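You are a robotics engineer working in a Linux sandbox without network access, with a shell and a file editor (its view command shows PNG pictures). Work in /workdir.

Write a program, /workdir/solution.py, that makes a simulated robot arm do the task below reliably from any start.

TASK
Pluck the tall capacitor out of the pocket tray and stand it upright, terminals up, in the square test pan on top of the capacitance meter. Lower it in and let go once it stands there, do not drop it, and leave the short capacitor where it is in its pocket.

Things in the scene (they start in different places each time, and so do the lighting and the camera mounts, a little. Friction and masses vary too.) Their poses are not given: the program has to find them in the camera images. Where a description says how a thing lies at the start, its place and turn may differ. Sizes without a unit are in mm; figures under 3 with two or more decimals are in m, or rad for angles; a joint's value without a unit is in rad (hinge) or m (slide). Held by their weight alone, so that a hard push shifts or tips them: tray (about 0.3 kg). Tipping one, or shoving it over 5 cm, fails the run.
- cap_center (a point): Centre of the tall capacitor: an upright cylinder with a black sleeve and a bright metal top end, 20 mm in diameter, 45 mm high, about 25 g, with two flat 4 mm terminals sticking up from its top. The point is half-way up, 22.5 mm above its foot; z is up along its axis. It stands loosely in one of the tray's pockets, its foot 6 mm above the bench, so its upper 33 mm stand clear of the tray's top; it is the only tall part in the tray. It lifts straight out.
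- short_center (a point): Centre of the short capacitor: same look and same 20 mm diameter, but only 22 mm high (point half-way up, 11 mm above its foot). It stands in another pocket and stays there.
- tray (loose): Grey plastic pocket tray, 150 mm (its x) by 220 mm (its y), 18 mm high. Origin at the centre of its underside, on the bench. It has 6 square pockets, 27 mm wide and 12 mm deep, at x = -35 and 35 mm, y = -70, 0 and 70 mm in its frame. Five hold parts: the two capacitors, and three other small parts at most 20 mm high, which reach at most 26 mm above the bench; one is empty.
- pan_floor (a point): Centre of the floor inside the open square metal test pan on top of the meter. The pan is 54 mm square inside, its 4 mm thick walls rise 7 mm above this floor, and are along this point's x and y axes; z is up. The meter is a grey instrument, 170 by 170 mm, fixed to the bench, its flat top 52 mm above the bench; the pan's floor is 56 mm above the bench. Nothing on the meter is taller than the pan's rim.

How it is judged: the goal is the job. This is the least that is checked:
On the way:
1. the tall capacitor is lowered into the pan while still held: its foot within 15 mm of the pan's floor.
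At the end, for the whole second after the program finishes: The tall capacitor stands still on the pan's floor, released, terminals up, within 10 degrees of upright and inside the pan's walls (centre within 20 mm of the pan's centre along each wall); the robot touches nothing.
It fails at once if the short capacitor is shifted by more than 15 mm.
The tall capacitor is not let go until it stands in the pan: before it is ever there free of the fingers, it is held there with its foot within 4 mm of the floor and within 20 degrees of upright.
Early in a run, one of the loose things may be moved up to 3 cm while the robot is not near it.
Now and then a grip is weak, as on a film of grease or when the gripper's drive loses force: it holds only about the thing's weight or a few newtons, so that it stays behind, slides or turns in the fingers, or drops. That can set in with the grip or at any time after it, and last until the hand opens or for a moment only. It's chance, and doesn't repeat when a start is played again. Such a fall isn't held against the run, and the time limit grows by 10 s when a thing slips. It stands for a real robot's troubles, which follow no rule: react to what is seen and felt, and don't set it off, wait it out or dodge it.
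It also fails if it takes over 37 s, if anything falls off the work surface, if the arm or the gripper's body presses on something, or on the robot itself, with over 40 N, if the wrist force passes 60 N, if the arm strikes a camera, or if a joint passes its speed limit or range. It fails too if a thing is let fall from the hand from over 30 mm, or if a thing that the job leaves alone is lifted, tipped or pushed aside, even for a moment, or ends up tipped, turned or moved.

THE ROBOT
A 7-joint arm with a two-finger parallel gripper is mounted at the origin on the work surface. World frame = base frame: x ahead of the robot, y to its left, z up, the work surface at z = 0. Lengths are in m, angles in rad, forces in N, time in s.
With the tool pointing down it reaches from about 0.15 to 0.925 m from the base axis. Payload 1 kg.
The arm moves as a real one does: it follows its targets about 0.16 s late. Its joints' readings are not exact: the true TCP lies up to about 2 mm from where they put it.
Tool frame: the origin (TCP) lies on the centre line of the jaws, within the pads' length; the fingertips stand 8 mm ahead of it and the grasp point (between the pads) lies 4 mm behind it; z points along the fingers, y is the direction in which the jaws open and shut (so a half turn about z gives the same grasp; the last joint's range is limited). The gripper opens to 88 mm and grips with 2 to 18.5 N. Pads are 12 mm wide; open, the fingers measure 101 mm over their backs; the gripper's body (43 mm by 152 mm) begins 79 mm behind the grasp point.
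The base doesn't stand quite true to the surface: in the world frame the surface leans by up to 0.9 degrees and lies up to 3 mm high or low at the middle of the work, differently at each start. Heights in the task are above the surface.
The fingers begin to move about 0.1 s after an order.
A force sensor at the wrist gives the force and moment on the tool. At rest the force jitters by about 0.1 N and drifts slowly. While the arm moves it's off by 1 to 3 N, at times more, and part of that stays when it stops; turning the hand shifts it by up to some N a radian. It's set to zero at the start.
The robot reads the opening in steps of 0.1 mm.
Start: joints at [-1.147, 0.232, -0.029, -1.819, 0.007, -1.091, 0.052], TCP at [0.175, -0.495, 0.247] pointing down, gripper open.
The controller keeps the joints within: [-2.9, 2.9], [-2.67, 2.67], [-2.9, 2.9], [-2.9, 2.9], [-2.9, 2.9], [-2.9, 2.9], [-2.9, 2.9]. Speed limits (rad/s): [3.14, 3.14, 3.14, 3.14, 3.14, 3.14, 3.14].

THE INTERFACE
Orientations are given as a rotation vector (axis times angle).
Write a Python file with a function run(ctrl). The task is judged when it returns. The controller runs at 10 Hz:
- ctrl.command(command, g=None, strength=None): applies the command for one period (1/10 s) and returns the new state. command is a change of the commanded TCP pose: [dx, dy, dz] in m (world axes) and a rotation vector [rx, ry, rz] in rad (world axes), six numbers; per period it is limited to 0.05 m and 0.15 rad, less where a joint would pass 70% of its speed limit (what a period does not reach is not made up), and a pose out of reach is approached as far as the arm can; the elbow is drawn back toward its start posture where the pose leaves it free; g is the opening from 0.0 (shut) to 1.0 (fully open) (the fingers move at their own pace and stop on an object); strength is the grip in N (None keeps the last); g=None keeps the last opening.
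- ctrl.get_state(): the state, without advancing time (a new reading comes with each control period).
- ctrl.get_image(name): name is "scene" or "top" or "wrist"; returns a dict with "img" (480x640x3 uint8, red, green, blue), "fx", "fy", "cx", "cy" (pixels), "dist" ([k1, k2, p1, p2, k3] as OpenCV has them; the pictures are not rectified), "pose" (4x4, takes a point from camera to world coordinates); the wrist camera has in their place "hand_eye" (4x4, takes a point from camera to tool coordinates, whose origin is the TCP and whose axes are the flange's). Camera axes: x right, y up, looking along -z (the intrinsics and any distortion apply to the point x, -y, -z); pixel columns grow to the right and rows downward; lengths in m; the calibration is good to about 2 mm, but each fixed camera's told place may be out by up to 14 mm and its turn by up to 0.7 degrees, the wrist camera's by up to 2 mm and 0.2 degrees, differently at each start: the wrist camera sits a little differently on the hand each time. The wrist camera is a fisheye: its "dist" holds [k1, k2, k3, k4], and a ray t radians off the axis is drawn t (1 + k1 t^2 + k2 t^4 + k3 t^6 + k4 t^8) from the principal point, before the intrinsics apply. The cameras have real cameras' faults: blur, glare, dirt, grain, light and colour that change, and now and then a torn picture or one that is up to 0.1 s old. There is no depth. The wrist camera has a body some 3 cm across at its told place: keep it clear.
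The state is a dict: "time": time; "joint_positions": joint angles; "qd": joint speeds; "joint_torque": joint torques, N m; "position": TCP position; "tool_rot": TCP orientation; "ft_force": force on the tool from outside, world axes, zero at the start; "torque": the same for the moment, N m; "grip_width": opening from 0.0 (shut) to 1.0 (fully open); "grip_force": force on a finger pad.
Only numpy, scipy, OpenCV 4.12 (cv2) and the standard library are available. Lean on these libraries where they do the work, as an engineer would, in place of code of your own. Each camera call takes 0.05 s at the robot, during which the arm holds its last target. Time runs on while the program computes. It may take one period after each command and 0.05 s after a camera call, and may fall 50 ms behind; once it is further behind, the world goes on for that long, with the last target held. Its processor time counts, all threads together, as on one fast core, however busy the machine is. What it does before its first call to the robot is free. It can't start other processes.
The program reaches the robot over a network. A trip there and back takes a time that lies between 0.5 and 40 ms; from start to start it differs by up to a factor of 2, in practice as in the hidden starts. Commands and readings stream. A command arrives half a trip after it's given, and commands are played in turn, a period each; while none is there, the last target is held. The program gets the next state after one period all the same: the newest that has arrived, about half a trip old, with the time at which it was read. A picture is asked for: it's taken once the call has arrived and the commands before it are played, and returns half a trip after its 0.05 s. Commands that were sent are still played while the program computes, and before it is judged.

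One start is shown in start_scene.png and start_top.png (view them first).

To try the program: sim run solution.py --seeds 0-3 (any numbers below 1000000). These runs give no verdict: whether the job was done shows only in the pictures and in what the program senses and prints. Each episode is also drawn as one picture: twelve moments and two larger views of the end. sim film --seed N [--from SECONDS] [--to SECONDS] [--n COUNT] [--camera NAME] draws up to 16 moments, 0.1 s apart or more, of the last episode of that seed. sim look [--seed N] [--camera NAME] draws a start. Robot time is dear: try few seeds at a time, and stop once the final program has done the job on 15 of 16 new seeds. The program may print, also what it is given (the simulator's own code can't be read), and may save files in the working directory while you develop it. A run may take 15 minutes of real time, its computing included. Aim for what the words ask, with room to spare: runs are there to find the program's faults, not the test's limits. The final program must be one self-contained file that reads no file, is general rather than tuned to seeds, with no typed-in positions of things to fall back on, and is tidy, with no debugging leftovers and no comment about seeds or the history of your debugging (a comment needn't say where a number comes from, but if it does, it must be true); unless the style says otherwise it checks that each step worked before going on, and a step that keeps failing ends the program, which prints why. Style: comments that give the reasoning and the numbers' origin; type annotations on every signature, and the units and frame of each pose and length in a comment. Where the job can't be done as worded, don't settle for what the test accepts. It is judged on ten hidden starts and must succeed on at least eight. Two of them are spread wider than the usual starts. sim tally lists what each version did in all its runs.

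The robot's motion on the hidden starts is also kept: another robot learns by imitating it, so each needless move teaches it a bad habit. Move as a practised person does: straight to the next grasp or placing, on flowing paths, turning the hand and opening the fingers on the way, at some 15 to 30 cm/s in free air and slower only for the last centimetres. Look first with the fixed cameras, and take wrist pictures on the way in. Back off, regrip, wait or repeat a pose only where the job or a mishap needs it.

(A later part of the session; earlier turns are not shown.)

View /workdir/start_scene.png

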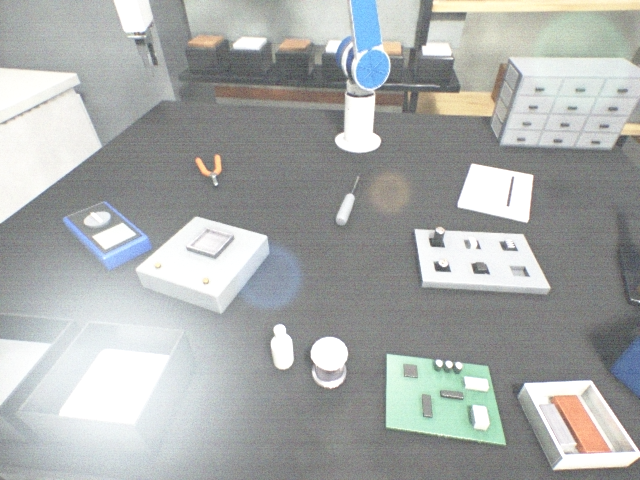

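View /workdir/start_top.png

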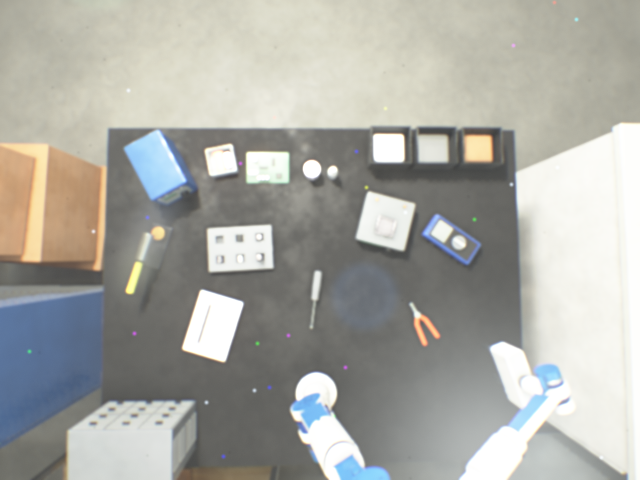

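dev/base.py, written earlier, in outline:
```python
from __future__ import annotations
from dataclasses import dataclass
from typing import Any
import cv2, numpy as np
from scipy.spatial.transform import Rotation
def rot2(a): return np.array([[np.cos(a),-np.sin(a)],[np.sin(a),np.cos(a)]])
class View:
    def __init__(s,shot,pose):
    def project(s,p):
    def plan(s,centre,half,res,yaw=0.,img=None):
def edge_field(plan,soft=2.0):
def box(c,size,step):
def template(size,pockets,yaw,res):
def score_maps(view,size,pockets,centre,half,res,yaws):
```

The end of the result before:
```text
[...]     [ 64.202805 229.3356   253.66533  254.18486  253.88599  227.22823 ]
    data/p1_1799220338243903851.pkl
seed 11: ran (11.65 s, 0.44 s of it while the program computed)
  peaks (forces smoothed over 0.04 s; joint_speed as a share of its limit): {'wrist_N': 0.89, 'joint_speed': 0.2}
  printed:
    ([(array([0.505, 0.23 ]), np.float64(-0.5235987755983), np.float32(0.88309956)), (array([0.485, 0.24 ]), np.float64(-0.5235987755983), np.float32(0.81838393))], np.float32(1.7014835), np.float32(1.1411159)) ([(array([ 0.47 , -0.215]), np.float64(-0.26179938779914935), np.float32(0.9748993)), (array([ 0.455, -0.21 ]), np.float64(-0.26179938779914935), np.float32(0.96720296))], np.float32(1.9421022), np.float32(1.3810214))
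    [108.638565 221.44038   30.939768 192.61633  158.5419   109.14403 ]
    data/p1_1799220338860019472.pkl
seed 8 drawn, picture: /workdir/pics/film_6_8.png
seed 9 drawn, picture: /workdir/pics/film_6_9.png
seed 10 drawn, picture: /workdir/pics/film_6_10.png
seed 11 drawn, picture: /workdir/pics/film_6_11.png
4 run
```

```bash
cd /workdir; cat > dev/v1.py <<'E'
import pickle,glob,cv2,numpy as np
np.set_printoptions(precision=4,suppress=True,linewidth=200)
for i,f in enumerate(sorted(glob.glob('data/p1_*'))):
    L=pickle.load(open(f,'rb'))
    im=[e[2]['img'] for e in L if e[0]=='img' and e[1]=='wrist']
    sel=[im[k] for k in (0,2,4,6,8,9,10,11,12)]
    cv2.imwrite(f'pics/t{i}.png',np.vstack([np.hstack(sel[k*3:k*3+3]) for k in range(3)])[:,:,::-1])
    if i==0:
        for e in L:
            s=e[-1]
            print(e[0],round(s['time'],3),e[1] if e[0]!='s' else '',s['position'],s['ft_force'],round(s['grip_width'],3))
E
python3 dev/v1.py
```

View /workdir/pics/t0.png

View /workdir/pics/t3.png

View /workdir/pics/film_6_8.png

```text
s 0.0  [ 0.1754 -0.4944  0.2458] [0. 0. 0.] 1.001
img 0.058 scene [ 0.1754 -0.4944  0.2458] [-0.0009 -0.1501 -0.0746] 1.001
img 0.108 top [ 0.1754 -0.4944  0.2458] [ 0.0571 -0.122   0.2881] 1.001
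c 0.633 [ 0.1785 -0.4921  0.2458] [ 0.1754 -0.4944  0.2458] [-0.2707  0.1512 -0.1677] 1.001
c 0.733 [ 0.1874 -0.4855  0.2459] [ 0.1767 -0.4936  0.2459] [-0.5981 -0.275  -0.0327] 0.885
c 0.833 [ 0.2015 -0.4752  0.2459] [ 0.1829 -0.4891  0.2461] [-0.7215 -0.1775  0.7733] 0.684
c 0.933 [ 0.22   -0.4615  0.2459] [ 0.1948 -0.4806  0.2463] [ 0.468  -0.2107  0.0808] 0.528
c 1.033 [ 0.2422 -0.4452  0.2456] [ 0.2114 -0.4687  0.2465] [-1.3732  0.7848 -0.0137] 0.504
c 1.133 [ 0.2671 -0.4269  0.245 ] [ 0.2318 -0.4539  0.2464] [ 0.7939 -0.2285 -0.484 ] 0.5
c 1.233 [ 0.2939 -0.4071  0.244 ] [ 0.2551 -0.437   0.2461] [-0.7185  0.583  -1.7964] 0.5
c 1.333 [ 0.3219 -0.3865  0.2425] [ 0.2807 -0.4183  0.2453] [ 1.3523  0.8889 -0.3492] 0.5
c 1.433 [ 0.3503 -0.3656  0.2403] [ 0.3079 -0.3983  0.2441] [-1.229   0.4535 -0.1687] 0.5
c 1.533 [ 0.3784 -0.3449  0.2374] [ 0.3358 -0.3777  0.2431] [ 0.3613 -0.2815 -0.6288] 0.5
c 1.633 [ 0.4056 -0.3249  0.2338] [ 0.3629 -0.3562  0.2403] [-1.0914 -0.9201  1.6988] 0.5
c 1.733 [ 0.4313 -0.3059  0.2294] [ 0.39   -0.3358  0.237 ] [ 0.0708 -1.2986 -0.5408] 0.5
c 1.833 [ 0.4551 -0.2884  0.2243] [ 0.4163 -0.3163  0.2331] [ 1.1979 -2.1087  0.2061] 0.5
img 1.892 wrist [ 0.4309 -0.3055  0.2305] [1.361  0.3409 1.3487] 0.5
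c 1.992 [ 0.4766 -0.2726  0.2184] [ 0.4491 -0.2916  0.2266] [ 1.4071 -0.9658  0.1807] 0.5
c 2.092 [ 0.4956 -0.2586  0.2119] [ 0.4658 -0.2804  0.2224] [ 0.1558  0.6951 -0.4509] 0.5
c 2.192 [ 0.512  -0.2465  0.2048] [ 0.4846 -0.267   0.2164] [0.4841 1.4331 0.3306] 0.5
c 2.292 [ 0.5258 -0.2363  0.1972] [ 0.5023 -0.2541  0.2095] [0.1241 0.7922 0.3252] 0.5
img 2.358 wrist [ 0.5128 -0.2465  0.2046] [1.2861 0.0476 0.8411] 0.5
c 2.458 [ 0.537  -0.2281  0.1894] [ 0.5228 -0.2387  0.199 ] [-0.005   0.5138  0.7478] 0.5
c 2.558 [ 0.5457 -0.2217  0.1814] [ 0.5315 -0.2329  0.1936] [-0.0531 -0.2072  0.4227] 0.5
c 2.658 [ 0.5522 -0.2169  0.1735] [ 0.5406 -0.2263  0.1864] [1.1165 0.1073 0.8814] 0.5
c 2.758 [ 0.5569 -0.2135  0.1659] [ 0.5482 -0.2205  0.1784] [0.2616 0.1607 0.3701] 0.5
img 2.817 wrist [ 0.5517 -0.2177  0.1739] [0.3505 0.2359 0.3552] 0.5
c 2.917 [ 0.5599 -0.2112  0.1589] [ 0.5557 -0.2144  0.168 ] [0.335  1.3426 0.123 ] 0.5
c 3.017 [ 0.5617 -0.2099  0.1527] [ 0.5591 -0.2117  0.163 ] [-0.2243  0.2853 -0.0992] 0.5
c 3.117 [ 0.5626 -0.2093  0.1474] [ 0.5619 -0.2106  0.1575] [-0.3736  0.0221  0.1778] 0.5
img 3.175 wrist [ 0.5629 -0.2103  0.1543] [ 0.3086  0.6093 -0.436 ] 0.5
c 3.275 [ 0.5629 -0.209   0.1434] [ 0.5631 -0.2099  0.1499] [-0.2205  1.1306 -0.4619] 0.5
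c 3.375 [ 0.563  -0.2089  0.1409] [ 0.5633 -0.2097  0.1466] [-0.2965  0.0845  0.1229] 0.5
c 3.475 [ 0.563  -0.2089  0.14  ] [ 0.5632 -0.2096  0.1435] [-0.5851  0.1698 -1.155 ] 0.5
img 3.542 wrist [ 0.5632 -0.2095  0.1422] [-0.2824 -0.2745 -0.2266] 0.5
c 3.642 [ 0.563  -0.2089  0.1372] [ 0.5632 -0.2095  0.141 ] [-0.0449  0.4809 -0.1659] 0.5
c 3.742 [ 0.563  -0.2089  0.1298] [ 0.5635 -0.2095  0.1391] [-0.5383 -0.1072 -0.239 ] 0.5
c 3.842 [ 0.563  -0.2089  0.1194] [ 0.5636 -0.2095  0.1339] [-0.3567  0.1278  0.1127] 0.5
c 3.942 [ 0.563  -0.2089  0.1075] [ 0.5634 -0.2095  0.1251] [ 0.5172  0.1989 -0.4086] 0.5
img 4.0 wrist [ 0.5632 -0.2094  0.1188] [ 0.485   0.8168 -0.5089] 0.5
c 4.1 [ 0.563  -0.2089  0.0956] [ 0.5628 -0.2092  0.1101] [-0.3558 -0.2415 -0.692 ] 0.5
c 4.2 [ 0.563  -0.2089  0.0852] [ 0.5634 -0.2093  0.1016] [-0.3063  0.9738  0.2793] 0.5
c 4.3 [ 0.563  -0.2089  0.0778] [ 0.5631 -0.2093  0.0915] [-0.4471  0.2777  0.354 ] 0.5
c 4.4 [ 0.563  -0.2089  0.075 ] [ 0.5628 -0.2092  0.0829] [-0.3495  0.6839 -0.4572] 0.5
c 4.5 [ 0.563  -0.2089  0.075 ] [ 0.5628 -0.2092  0.0779] [-0.4917  0.6579 -0.2435] 0.5
c 4.6 [ 0.563  -0.2089  0.075 ] [ 0.5629 -0.2092  0.0762] [-0.2107  0.381  -0.19  ] 0.5
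c 4.7 [ 0.563  -0.2089  0.075 ] [ 0.5627 -0.2092  0.0758] [-0.0037  0.0492 -0.101 ] 0.5
c 4.8 [ 0.563  -0.2089  0.075 ] [ 0.5622 -0.209   0.0754] [-0.0706  0.0241  0.0863] 0.5
c 4.9 [ 0.563  -0.2089  0.075 ] [ 0.5624 -0.2091  0.0754] [0.01   0.4062 0.0063] 0.5
img 4.958 wrist [ 0.5626 -0.2092  0.0755] [-0.4799  0.1879  0.088 ] 0.5
c 5.058 [ 0.563  -0.2089  0.0766] [ 0.5629 -0.2093  0.0757] [-0.1277  0.1962 -0.0038] 0.5
c 5.158 [ 0.563  -0.2085  0.0812] [ 0.5629 -0.2092  0.0762] [-0.2228 -0.0614 -0.1658] 0.385
c 5.258 [ 0.5628 -0.2071  0.0884] [ 0.5625 -0.2088  0.0786] [-0.3312 -0.3229 -0.7465] 0.252
c 5.358 [ 0.5624 -0.2037  0.0976] [ 0.5626 -0.208   0.0847] [ 1.0213  0.413  -0.3479] 0.233
c 5.458 [ 0.5615 -0.1972  0.1083] [ 0.5622 -0.2061  0.0934] [ 0.9341 -0.3185 -0.2117] 0.23
c 5.558 [ 0.5601 -0.1867  0.1199] [ 0.5613 -0.202   0.1037] [ 0.1915  0.026  -0.4526] 0.23
c 5.658 [ 0.5581 -0.1714  0.1318] [ 0.5617 -0.1933  0.1156] [-0.9105 -0.8131 -0.3289] 0.23
c 5.758 [ 0.5555 -0.1509  0.1434] [ 0.5602 -0.1796  0.1272] [ 0.3203 -0.6618  0.3787] 0.23
c 5.858 [ 0.5522 -0.1254  0.1543] [ 0.5577 -0.1613  0.1385] [ 0.7955  0.3438 -1.3603] 0.23
c 5.958 [ 0.5482 -0.0952  0.1639] [ 0.5547 -0.1381  0.1495] [ 0.8847  0.2224 -0.4689] 0.23
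c 6.058 [ 0.5438 -0.061   0.1719] [ 0.5513 -0.1104  0.1597] [ 1.749  -0.1959 -0.7634] 0.23
c 6.158 [ 0.539  -0.0241  0.178 ] [ 0.5473 -0.0785  0.1686] [ 1.0832 -0.4506 -1.2604] 0.23
img 6.225 wrist [ 0.5444 -0.0556  0.1735] [0.0964 1.9923 0.5326] 0.23
c 6.325 [0.534  0.0143 0.1819] [ 0.5409 -0.0297  0.1783] [-0.664   0.8736  0.1357] 0.23
c 6.425 [0.529  0.0527 0.1836] [ 0.5371 -0.0026  0.1814] [-0.7186  1.0352  0.0429] 0.23
c 6.525 [0.5242 0.0896 0.183 ] [0.5327 0.0326 0.1838] [ 1.8892  2.0011 -1.1797] 0.23
c 6.625 [0.5198 0.1237 0.1803] [0.528  0.0695 0.1845] [-1.1354  2.2478 -1.1915] 0.23
img 6.683 wrist [0.525  0.0902 0.1842] [-1.1406  2.1768 -1.6614] 0.23
c 6.783 [0.5159 0.154  0.1757] [0.5211 0.1166 0.1836] [-0.2282  0.3254 -1.2013] 0.23
c 6.883 [0.5125 0.1795 0.1696] [0.5173 0.1396 0.1803] [-0.2777  0.2057 -0.4389] 0.23
c 6.983 [0.5099 0.1999 0.1622] [0.5132 0.1648 0.1748] [-1.362   1.0328  1.0714] 0.23
c 7.083 [0.5079 0.2152 0.154 ] [0.5101 0.1875 0.1682] [ 0.2044 -0.3293 -1.8427] 0.23
img 7.15 wrist [0.5084 0.2    0.1633] [ 0.2934 -0.4847 -0.9178] 0.23
c 7.25 [0.5065 0.2258 0.1457] [0.507  0.2117 0.1574] [-0.6268  0.0069 -1.2721] 0.23
c 7.35 [0.5057 0.2323 0.1377] [0.5064 0.2212 0.1511] [-0.4187  0.3525  0.4271] 0.23
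c 7.45 [0.5052 0.2357 0.1306] [0.5059 0.2288 0.1433] [-0.7414  0.561   0.8231] 0.23
img 7.508 wrist [0.5061 0.2319 0.139 ] [-0.9927 -0.1545 -0.6719] 0.23
c 7.608 [0.505  0.2371 0.125 ] [0.5061 0.2348 0.1336] [-0.7619  0.9929  0.024 ] 0.23
c 7.708 [0.505  0.2375 0.1213] [0.5058 0.2361 0.129 ] [-0.2254  1.0583  0.1224] 0.23
c 7.808 [0.505  0.2375 0.12  ] [0.5055 0.2365 0.1247] [-0.2238  0.4217 -0.5823] 0.23
img 7.867 wrist [0.5054 0.2366 0.1229] [-0.4884  0.5974 -1.1707] 0.23
c 7.967 [0.505  0.2375 0.12  ] [0.5052 0.2368 0.1214] [-0.366   0.4256 -0.2313] 0.23
c 8.067 [0.505  0.2375 0.12  ] [0.5048 0.2368 0.1207] [-0.246   0.5972 -0.059 ] 0.23
c 8.167 [0.505  0.2375 0.12  ] [0.5042 0.2365 0.1202] [-0.7589  0.3624 -0.2055] 0.23
c 8.267 [0.505  0.2375 0.12  ] [0.5044 0.2366 0.1203] [-0.2973  0.3725 -0.2144] 0.23
c 8.367 [0.505  0.2375 0.12  ] [0.5047 0.2368 0.1205] [-0.6054  0.4056 -0.3553] 0.23
img 8.433 wrist [0.5048 0.2369 0.1206] [-0.7057  0.2958 -0.4312] 0.23
```

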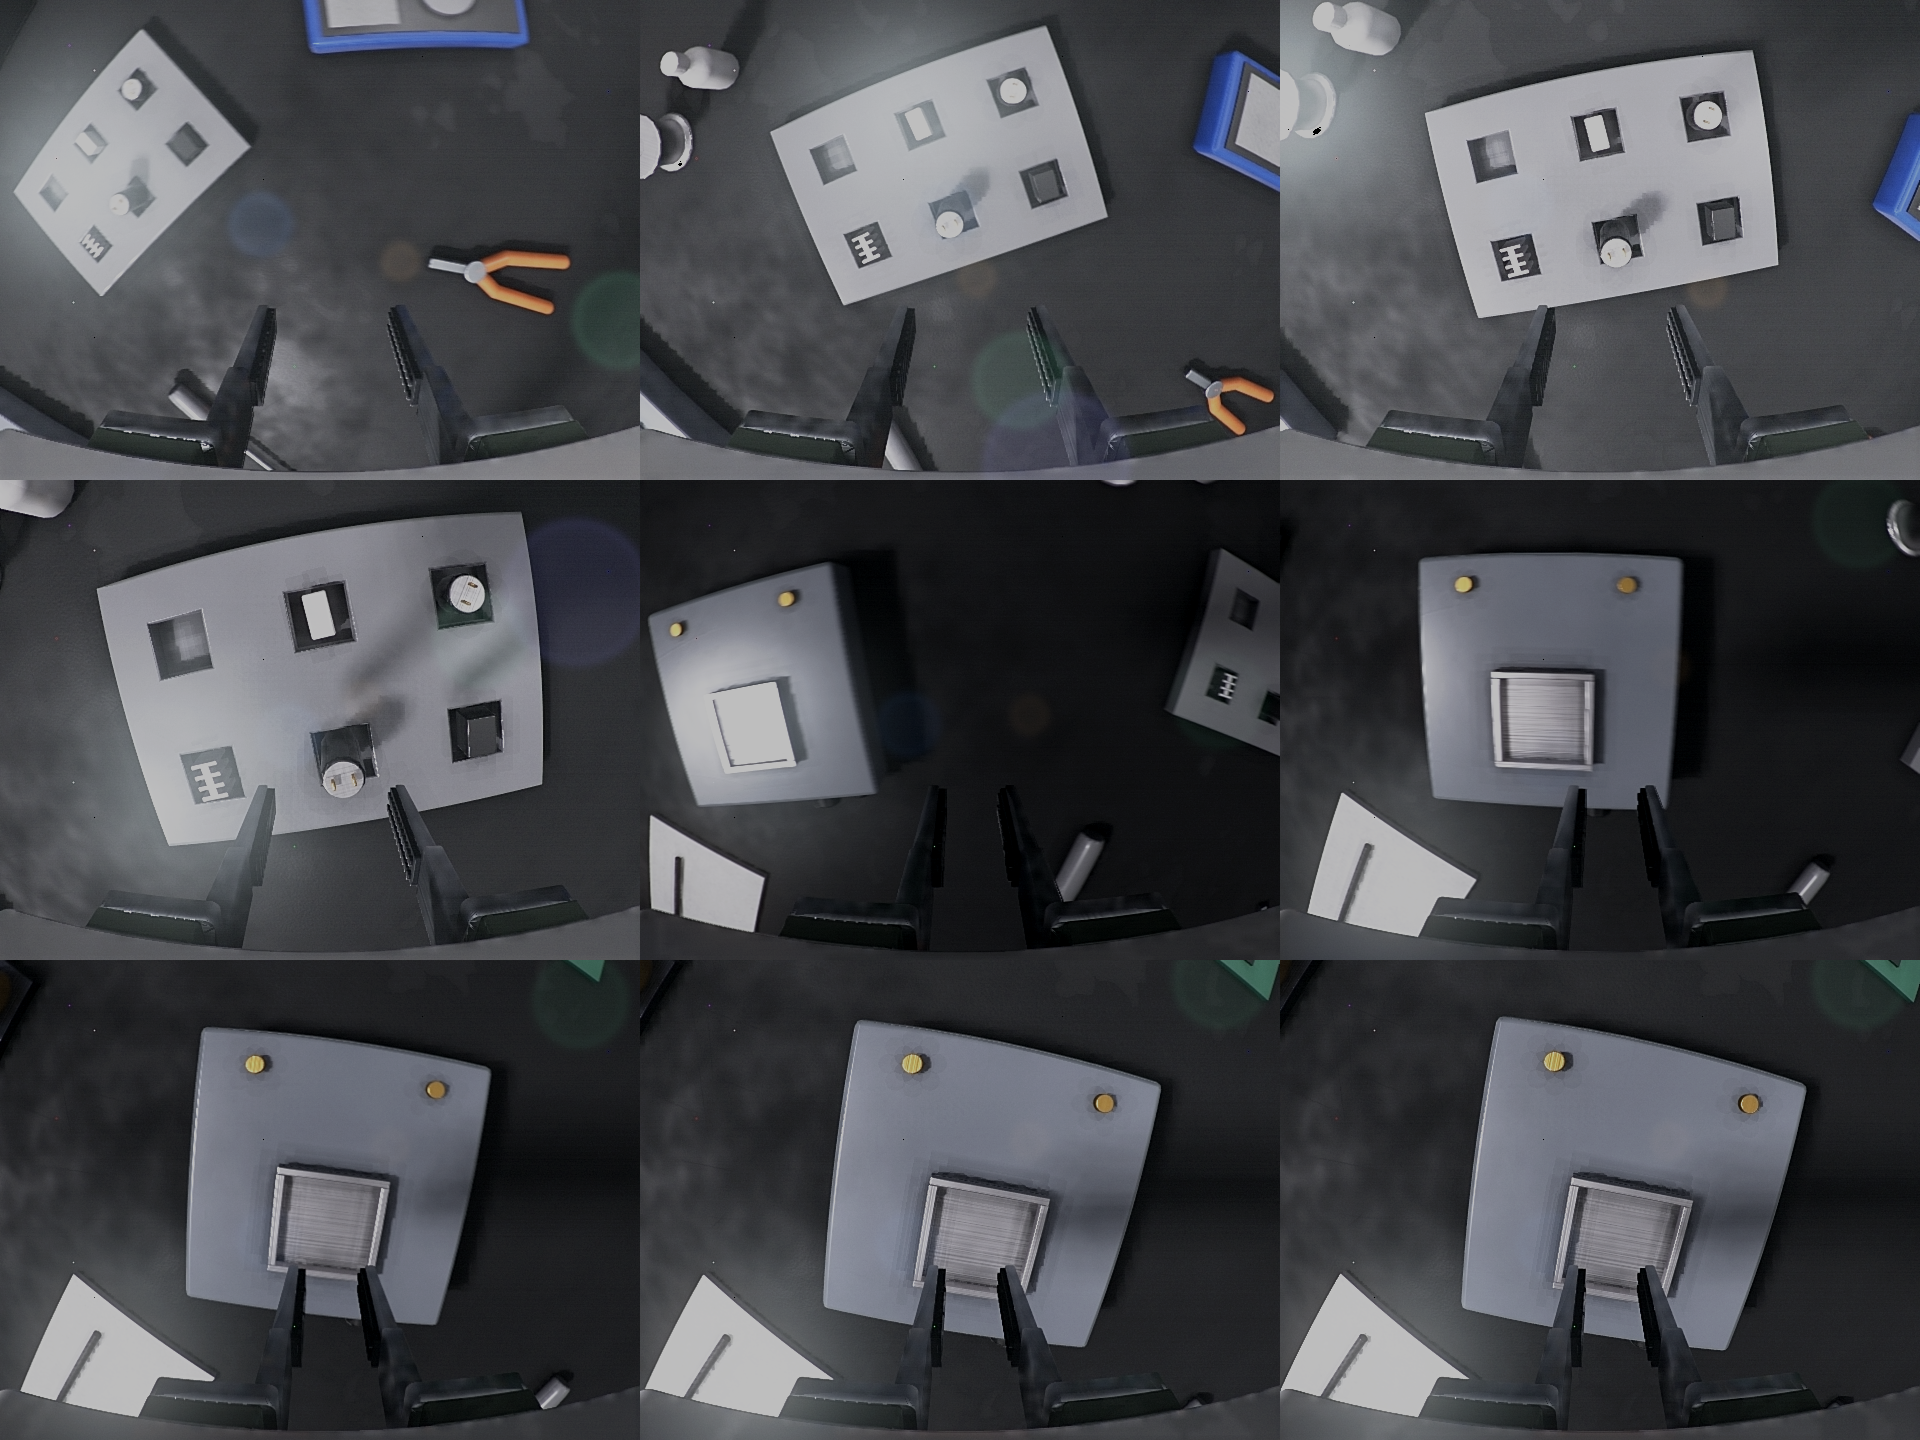

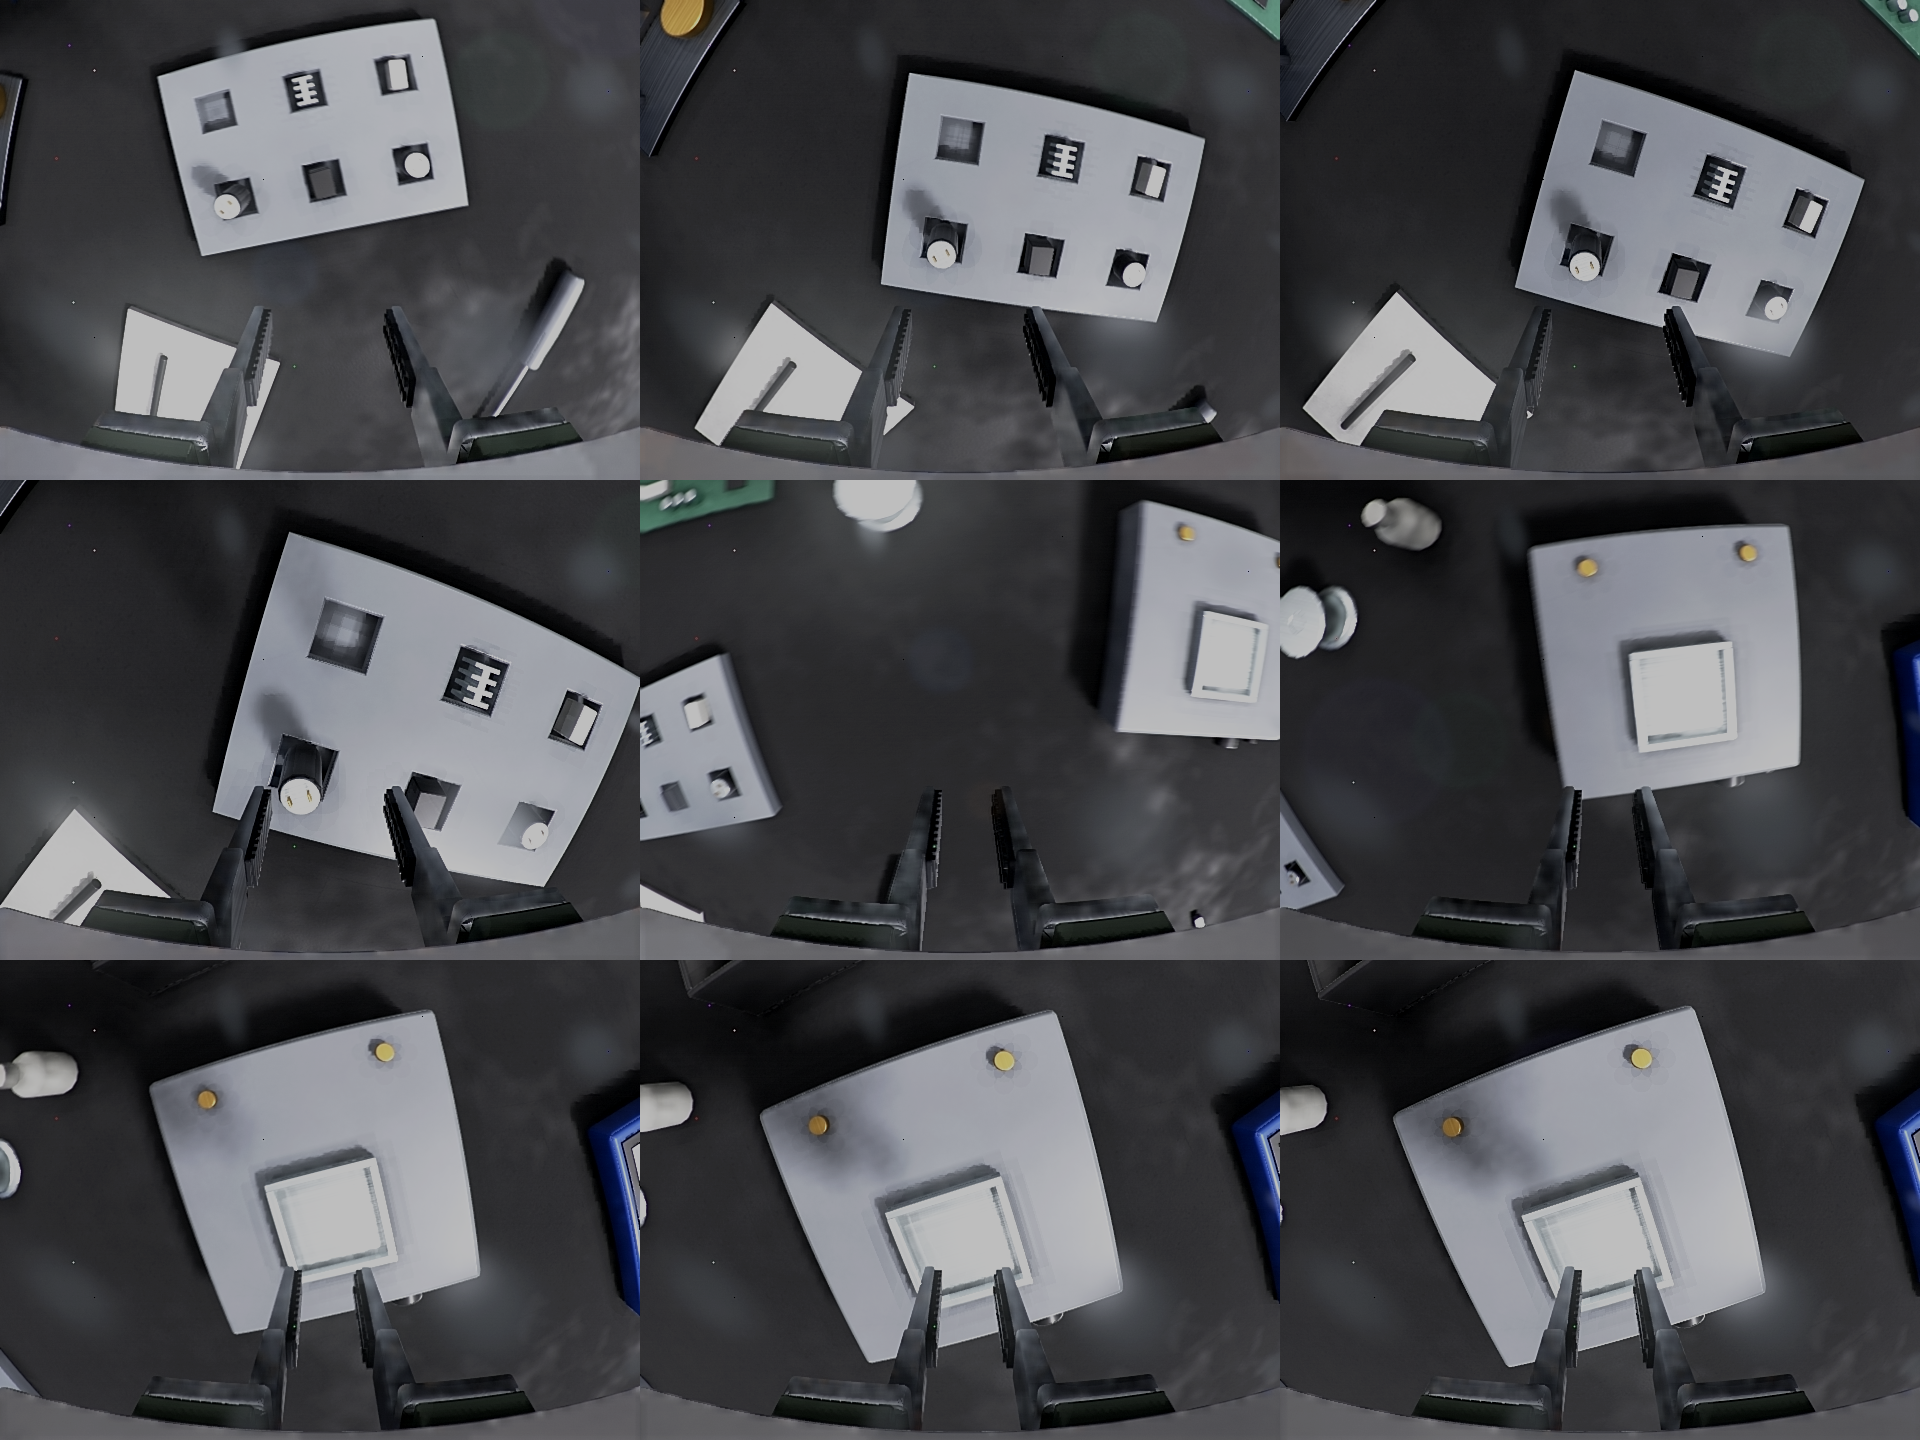

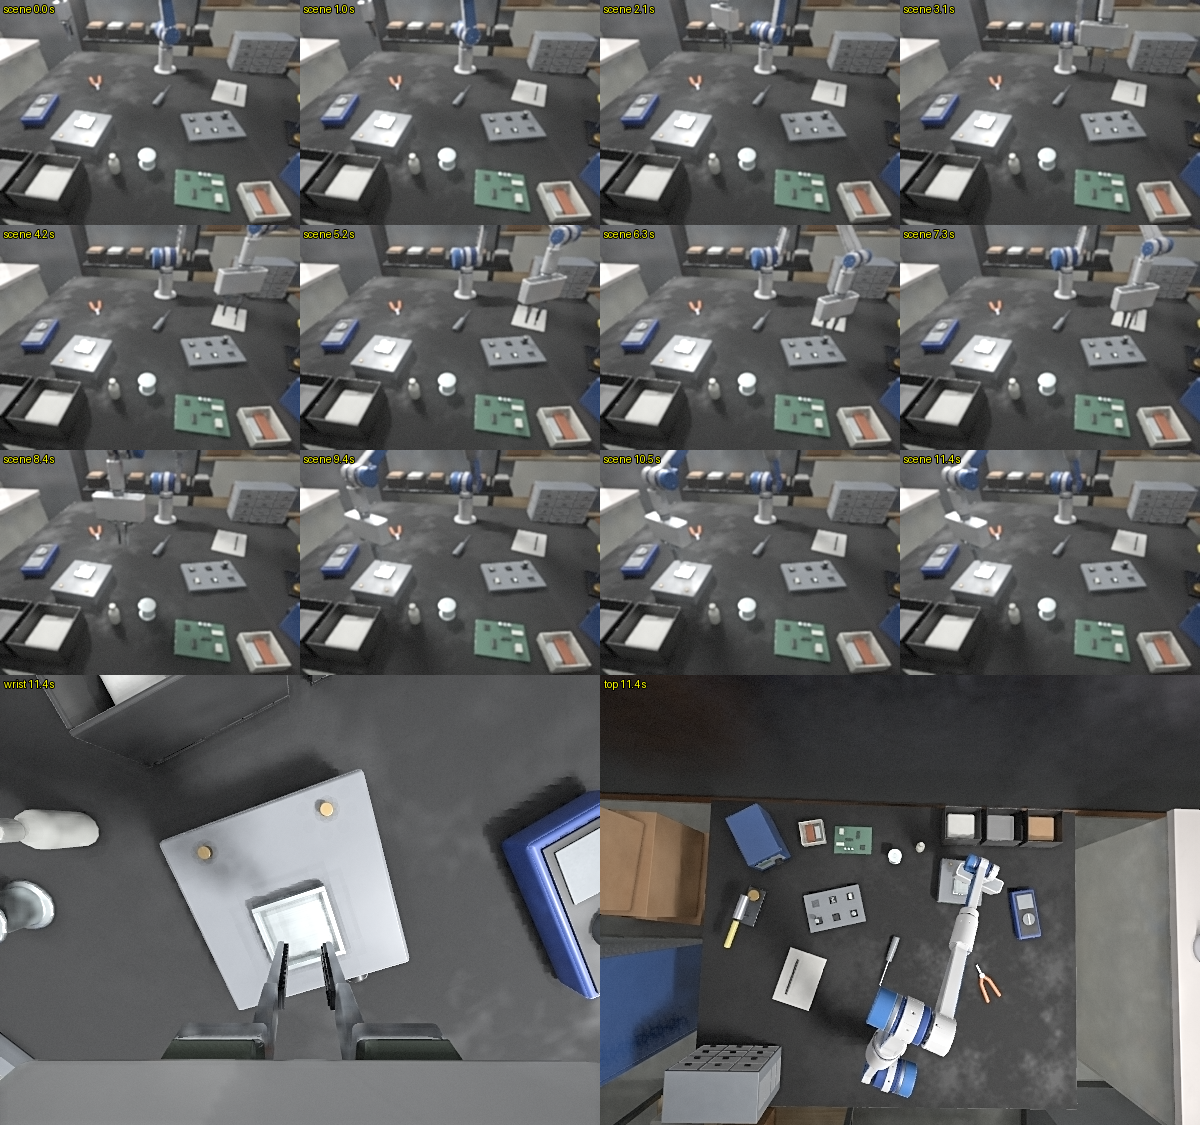

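```bash
cd /workdir; cat > dev/t2.py <<'E'
import sys,pickle,glob,time; sys.path.insert(0,'dev')
from base import *
from scipy.optimize import least_squares
np.set_printoptions(precision=1,suppress=True,linewidth=200)
def T(p,rv):
    M=np.eye(4);M[:3,:3]=Rotation.from_rotvec(rv).as_matrix();M[:3,3]=p;return M
def samp(view,p):
    uv=view.project(p).astype(np.float32)
    return cv2.remap(view.grey,uv,None,cv2.INTER_LINEAR,borderValue=np.nan)
def fit(view,pose,P,N,reach,prior):
    for r in reach:
        off=np.linspace(-r,r,21)
        W=(P[:,None]+off[None,:,None]*N[:,None])@pose[:3,:3].T+pose[:3,3]
        I=samp(view,W); G=np.nan_to_num(I[:,2:]-I[:,:-2]); k=G[:,1:-1].argmax(1)+1; i=np.arange(len(P))
        a,b,c=G[i,k-1],G[i,k],G[i,k+1]; ok=(b>4)&(b>=a)&(b>=c)
        o=off[k+1]+(off[1]-off[0])*.5*(a-c)/np.minimum(a-2*b+c,-1e-6)
        Q=(P+o[:,None]*N)[ok];Pk=P[ok];Nk=N[ok]
        rays=Q@pose[:3,:3].T+pose[:3,3]-view.eye
        def res(x):
            M=pose@T(x[:3],x[3:]); e=(view.eye-M[:3,3])@M[:3,:3]; d=rays@M[:3,:3]
            h=e+d*((Pk[:,2]-e[2])/d[:,2])[:,None]
            return np.r_[((h-Pk)*Nk).sum(1)/(r/6),M[2,:2]/prior]
        s=least_squares(res,np.zeros(6),loss='cauchy',x_scale=[1,1,1,10,10,10],max_nfev=8)
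        pose=pose@T(s.x[:3],s.x[3:])
    return pose,(np.abs(s.fun[:-2])<2).sum()/len(P)
def model(boxes):
    P=[];N=[]
    for c,sz,z,sg in boxes:
        p,n=box(np.array(c),sz,.007);P.append(np.c_[p,np.full(len(p),z)]);N.append(np.c_[sg*n,np.zeros(len(p))])
    return np.vstack(P),np.vstack(N)
TM=model([((0,0),TRAY_SIZE,.018,1)]+[(p,(POCKET,)*2,.018,-1) for p in POCKETS])
MM=model([((0,0),METER_SIZE,.052,1)])
def near(view,size,pk,xy,yaw,z):
    res=.004;yaws=yaw+np.radians(np.arange(-9,9.1,3));half=np.array([.06,.06])
    S=score_maps(view,size,pk,np.r_[xy,z],half,res,yaws)
    a,r,c=np.unravel_index(S.argmax(),S.shape)
    return xy-half+res*np.array([c,r]),yaws[a],S.max()
def disc(view,c,half,R):
    res=.0005;n=int(R/res)+3
    Tm=np.zeros((2*n+1,2*n+1,2),np.float32);a=np.linspace(0,2*np.pi,200,endpoint=False);u=np.c_[np.cos(a),np.sin(a)]
    ij=np.round(u*R/res).astype(int)+n;np.add.at(Tm,(ij[:,1],ij[:,0]),-u/200)
    S=cv2.matchTemplate(edge_field(view.plan(c,np.full(2,half+n*res),res),4),Tm,cv2.TM_CCORR)
    r,cc=np.unravel_index(S.argmax(),S.shape)
    return c[:2]-half+res*np.array([cc,r]),S.max()
plans=[]
for f in sorted(glob.glob('data/p1_*')):
    L=pickle.load(open(f,'rb'));I=[(i,e) for i,e in enumerate(L) if e[0]=='img']
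    V=[View(e[2],e[2]['pose']) for _,e in I[:2]]
    tr=coarse(V,TRAY_SIZE,POCKETS,TRAY_TOP,np.pi)[0];me=coarse(V,METER_SIZE,[],METER_TOP,np.pi/2)[0]
    print(f)
    for j,(i,e) in enumerate(I[2:]):
        s=e[3];v=View(e[2],T(s['position'],s['tool_rot'])@e[2]['hand_eye'])
        vel=(s['position']-L[i-1][-1]['position'])/(s['time']-L[i-1][-1]['time'])
        t=time.process_time()
        if j<7:
            xy,yaw,sc=near(v,TRAY_SIZE,POCKETS,(tr[0][0]+tr[1][0])/2,tr[0][1],.018)
            M,q=fit(v,T(np.r_[xy,0],[0,0,yaw]),*TM,(.006,.003,.002),.01)
            t=time.process_time()-t
            ds=[]
            for p in POCKETS:
                c=M[:3,:3]@np.r_[p,.051]+M[:3,3]; xy2,sd=disc(v,c,.004,.009); ds.append((sd,xy2-c[:2],xy2,c))
            b=max(ds,key=lambda x:x[0])
            print(j,'v',vel*1e3,'pos',M[:3,3]*1e3,np.degrees(Rotation.from_matrix(M[:3,:3]).as_rotvec()),f'{sc:.2f} {q:.2f} {t:.3f}',np.array([d[0] for d in ds])*100,b[1]*1e3,b[2]*1e3,[int(100*disc(v,b[3],.004,R)[1]) for R in(.008,.0085,.009,.0095,.01)])
        else:
            xy,yaw,sc=near(v,METER_SIZE,[],(me[0][0]+me[1][0])/2,me[0][1],.052)
            M,q=fit(v,T(np.r_[xy,0],[0,0,yaw]),*MM,(.006,.003,.002),.01)
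            print(j,'v',vel*1e3,'pos',M[:3,3]*1e3,np.degrees(Rotation.from_matrix(M[:3,:3]).as_rotvec()),f'{sc:.2f} {q:.2f}')
            if j in(8,9,12): plans.append(v.plan(M[:3,3]+[0,0,.063],(.1,.1),.0005,yaw,v.rgb))
cv2.imwrite('pics/m.png',np.vstack([np.hstack(plans[k::3]) for k in range(3)])[:,:,::-1])
E
python3 dev/t2.py
```

View /workdir/pics/m.png

```text
data/p1_1799220337739155482.pkl
0 v [249.2 185.3 -44.9] pos [ 603.6 -208.9   -2.4] [-0.6 -0.6 -8.6] 0.92 0.74 0.033 [-0.1 60.7 19.9  5.5  5.9 21. ] [2.5 1. ] [ 571.  -202.1] [49, 55, 60, 57, 44]
1 v [157.2 114.8 -74. ] pos [ 606.5 -207.7   -7.2] [-0.7  0.5 -7.5] 0.93 0.69 0.027 [50.7 79.8 21.7 96.5 19.3 23.2] [-3.5  0. ] [ 629.1 -281.1] [98, 98, 96, 85, 48]
2 v [ 60.3  47.3 -78. ] pos [ 596.1 -219.8   -4.9] [-0.5  0.7 -9. ] 0.93 0.64 0.029 [31.9 93.4 17.  94.8 41.8 -1.5] [0.5 4. ] [ 620.9 -290. ] [97, 98, 94, 72, 49]
3 v [ 17.8   4.2 -54.5] pos [ 594.1 -222.7   -3.6] [-0.3  0.6 -9.4] 0.95 0.65 0.027 [-2.5 96.2  9.  44.9 50.1 -1.6] [2.  1.5] [ 562.1 -215.2] [92, 96, 96, 86, 46]
4 v [ -1.1   1.2 -20.6] pos [ 593.  -223.3   -2.2] [  0.1   0.5 -10. ] 0.95 0.68 0.027 [ 1.  96.1  9.4 15.5 48.8  1.1] [2.5 2. ] [ 561.4 -215.4] [92, 96, 96, 78, 40]
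5 v [  -2.8    1.3 -106.9] pos [ 592.7 -223.3   -6.6] [ -0.1   0.7 -10.1] 0.94 0.62 0.030 [ 3.7 95.9 11.6 11.2 44.  -4.1] [2.  1.5] [ 560.9 -215.6] [89, 96, 95, 83, 39]
6 v [ 3.9 -1.4  1.7] pos [ 593.3 -223.9   -0.8] [ -0.1   0.5 -10.2] 0.93 0.61 0.028 [ 3.9 95.9  9.9 17.  46.9  6.4] [2. 2.] [ 561.4 -215.6] [89, 97, 95, 67, 38]
7 v [-43.7 344.4  74.1] pos [682.2  48.  264.9] [ 0.1 -1.5 15.8] 0.56 0.25
8 v [-52.2 355.6  -5.5] pos [513.7 251.3  -6. ] [-1.2 -0.6 15.5] 0.98 0.86
9 v [-26.9 187.8 -73.9] pos [517.4 242.4 -10.1] [-0.9  0.2 15.5] 0.94 0.72
10 v [  2.7  53.  -73.5] pos [518.6 237.   -3.5] [-0.1  0.7 14.9] 0.94 0.50
11 v [ -3.    2.2 -30.2] pos [519.5 231.7  -7.2] [-0.2  0.9 14.3] 0.94 0.92
12 v [1.9 1.3 1. ] pos [519.8 231.6  -5.7] [-0.1  0.9 14.2] 0.95 0.92
data/p1_1799220338243903851.pkl
0 v [ 62.6 162.6 -50.2] pos [538.2 274.   -1.8] [  1.1  -0.  -20.6] 0.94 0.71 0.028 [94.5 -3.2 25.6 98.6 23.  28.5] [-0.5 -2.5] [545.7 192.8] [98, 99, 98, 95, 76]
1 v [ 32.6  75.5 -52.9] pos [538.6 268.4  -2.2] [  0.9   0.2 -21. ] 0.90 0.61 0.028 [98.1 37.5  2.  96.2 43.5  6.9] [3. 1.] [483.8 215.9] [93, 97, 98, 94, 60]
2 v [ 10.3  25.6 -42.6] pos [537.6 267.4  -4.7] [  1.1   1.1 -20.3] 0.83 0.60 0.028 [98.7 43.9  9.1 71.8 41.7  7.7] [2.5 1.5] [483.9 214.3] [97, 98, 98, 93, 45]
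3 v [  2.4   5.1 -28.4] pos [538.  262.1  -1.2] [  1.    1.3 -22.1] 0.79 0.57 0.029 [98.4 37.8 14.9 34.3 38.2 14.3] [2.5 1.5] [482.7 210.9] [96, 98, 98, 90, 44]
4 v [ 0.1 -0.2 -8.8] pos [538.3 261.2  -0.2] [  1.2   1.4 -22.6] 0.78 0.59 0.028 [98.2 37.  18.3 14.6 39.1 30.9] [2.5 2. ] [482.6 210.7] [94, 98, 98, 89, 46]
5 v [  -7.6   -4.3 -109.7] pos [537.9 260.8  -5.6] [  0.6   1.4 -22.6] 0.76 0.54 0.028 [98.3 41.3 11.  16.4 46.5 40. ] [2.5 1.5] [482.2 210.4] [95, 98, 98, 90, 40]
6 v [2.4 1.2 0.7] pos [539.1 261.1   0.7] [  0.4   1.1 -22.6] 0.74 0.49 0.028 [95.3 43.5 14.9  1.2 45.6 -4.2] [2. 1.] [482.8 210.4] [92, 98, 95, 60, 37]
7 v [  99.4 -261.5   76.5] pos [ 625.3 -168.     3.1] [0.  0.3 9.1] 0.60 0.33
8 v [ 100.7 -271.3  -11. ] pos [ 628.6 -146.3   -6.6] [ 0.7 -0.3 10.4] 0.98 0.94
9 v [  52.1 -145.7  -77.5] pos [ 627.4 -135.3   -8.9] [ 1.2  0.1 10.5] 0.95 0.85
10 v [ 14.1 -43.5 -76.1] pos [ 626.8 -139.6   -1.9] [0.4 0.1 9.9] 0.89 0.49
11 v [ -7.1  -9.1 -30.8] pos [ 624.7 -128.7   -7.4] [ 0.6  0.9 11.3] 0.95 0.92
12 v [-0.7  0.3 -3.1] pos [ 625.1 -128.2   -5.8] [ 0.4  0.9 11.5] 0.95 0.93
data/p1_1799220338860019472.pkl
0 v [ 57.  116.3 -49. ] pos [504.4 245.3  -7. ] [ -1.4  -1.6 -30.5] 0.89 0.70 0.029 [ 6.3 28.6 97.9  8.9 32.4 68.1] [ 1.5 -1.5] [510.3 323.4] [94, 97, 97, 94, 70]
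1 v [ 22.7  58.  -44.5] pos [503.9 241.9  -7.9] [ -0.9   0.1 -30.6] 0.85 0.67 0.027 [30.3 30.7 98.7  7.8 30.7 61.3] [ 0.  -0.5] [509.6 320.2] [96, 98, 98, 93, 73]
2 v [  8.   18.3 -35.2] pos [503.  239.   -7.3] [ -0.6   0.1 -31.2] 0.84 0.64 0.027 [10.4 23.  97.8 27.5 10.   3.3] [0. 0.] [509.6 317.5] [96, 98, 97, 88, 61]
3 v [  1.4   3.9 -23.2] pos [502.4 238.3  -6.7] [ -0.5  -0.1 -31.6] 0.85 0.62 0.026 [19.7 32.7 97.8 31.9 18.4 -9.1] [0.5 0.5] [509.7 317.2] [96, 98, 97, 85, 61]
4 v [ 0.3 -0.4 -7. ] pos [502. 238.  -6.] [ -0.5  -0.1 -31.9] 0.85 0.64 0.028 [ 8.1 30.6 98.1 31.3 19.3 -9.2] [0.5 0.5] [509.8 316.8] [96, 98, 98, 85, 57]
5 v [  -7.1   -4.5 -110.1] pos [500.6 238.3 -15.6] [ -0.   -0.2 -32. ] 0.72 0.49 0.029 [ 26.8  41.2  97.4  31.1  20.7 -10.5] [2.  0.5] [509.8 316.7] [97, 98, 97, 77, 52]
6 v [2.1 1.2 0.7] pos [502.1 238.4  -5.8] [ -0.6  -1.9 -32.1] 0.74 0.59 0.033 [13.8 43.2 96.5 13.4 19.3 -7.8] [ 2.  -0.5] [510.3 316.8] [95, 98, 96, 62, 34]
7 v [ -41.4 -406.    75. ] pos [556.7 -55.4 163.6] [  0.1  -0.5 -15.5] 0.51 0.09
8 v [ -48.2 -418.5   -1.9] pos [ 462.  -227.4   -0.4] [  1.   -0.5 -15.2] 0.85 0.49
9 v [ -27.  -220.8  -74. ] pos [ 465.6 -231.4   -5.2] [ -3.9  -6.6 -13.8] 0.86 0.35
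10 v [ -3.8 -75.7 -73.8] pos [ 465.5 -211.5   -4.7] [ -0.2  -0.5 -14.1] 0.93 0.48
11 v [ -1.    1.3 -30.9] pos [ 465.7 -209.5   -8.9] [ -0.    0.  -13.3] 0.95 0.94
12 v [ 0.5 -0.4  2.8] pos [ 465.9 -209.6   -7.1] [ -0.2  -0.  -13. ] 0.96 0.93
data/p1_1799220339319462880.pkl
0 v [ 54.3 133.3 -48.2] pos [521.6 239.4  -3.1] [-0.4  0.2 15. ] 0.94 0.71 0.029 [97.8 64.3 94.8 38.7 46.3 12.3] [2. 4.] [508.1 167.1] [96, 98, 97, 77, 43]
1 v [ 25.1  66.  -47.8] pos [520.8 234.9  -3.7] [-0.5  1.  14.7] 0.94 0.69 0.027 [ 2.9 41.  96.6 19.  29.3 66.1] [ 0.5 -0.5] [470.5 293.8] [91, 96, 96, 85, 53]
2 v [  8.1  21.5 -37.9] pos [520.2 232.   -3.4] [-0.3  0.5 14.3] 0.94 0.67 0.026 [ 2.8 -0.8 96.9 25.7 25.4 62.2] [0.5 0. ] [469.9 291.4] [91, 96, 96, 92, 62]
3 v [  1.4   4.4 -25. ] pos [519.6 230.8  -3. ] [-0.1  0.4 13.9] 0.92 0.64 0.027 [12.2  2.  97.  26.4 24.5 61.5] [0.5 0. ] [469.6 290.5] [93, 97, 96, 90, 55]
4 v [ 0.1 -0.3 -7.9] pos [519.1 230.2  -2.1] [-0.2  0.4 13.5] 0.91 0.64 0.027 [12.2 15.4 97.9 26.6 24.9 59.3] [0.5 0. ] [469.7 290.3] [95, 98, 97, 93, 54]
5 v [  -8.6   -3.4 -110.3] pos [518.4 229.9  -7.4] [-0.4  0.7 13.3] 0.87 0.66 0.028 [18.2 21.8 97.  25.1 25.1 59.7] [ 0.  -0.5] [468.8 289.9] [91, 97, 96, 89, 52]
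6 v [2.1 1.2 0.6] pos [519.6 230.2  -1.5] [-0.2  0.7 13.2] 0.87 0.63 0.027 [25.2 28.8 96.5 27.9 18.2 68. ] [0.5 0. ] [470.6 290.5] [92, 97, 96, 71, 50]
7 v [ 110.1 -426.5   75.1] pos [ 614.5 -238.5    0.5] [0.  0.  4.2] 0.22 0.00
8 v [ 109.4 -443.   -10.4] pos [ 634.3 -296.    -5.4] [ 0.2 -2.2 -6.6] 0.74 0.69
9 v [  54.6 -239.3  -75.8] pos [ 636.  -277.8   -7.5] [ 1.4  0.  -6.7] 0.97 0.77
10 v [ 16.  -71.5 -81. ] pos [ 634.9 -268.5   -8.3] [ 0.4  0.8 -5.7] 0.95 0.94
11 v [  6.4  -5.9 -24.3] pos [ 634.9 -265.4   -5.5] [-0.1  0.7 -5. ] 0.94 0.92
12 v [ 0.5 -0.7  4.5] pos [ 634.6 -265.    -4. ] [-0.1  0.5 -4.7] 0.95 0.92
```

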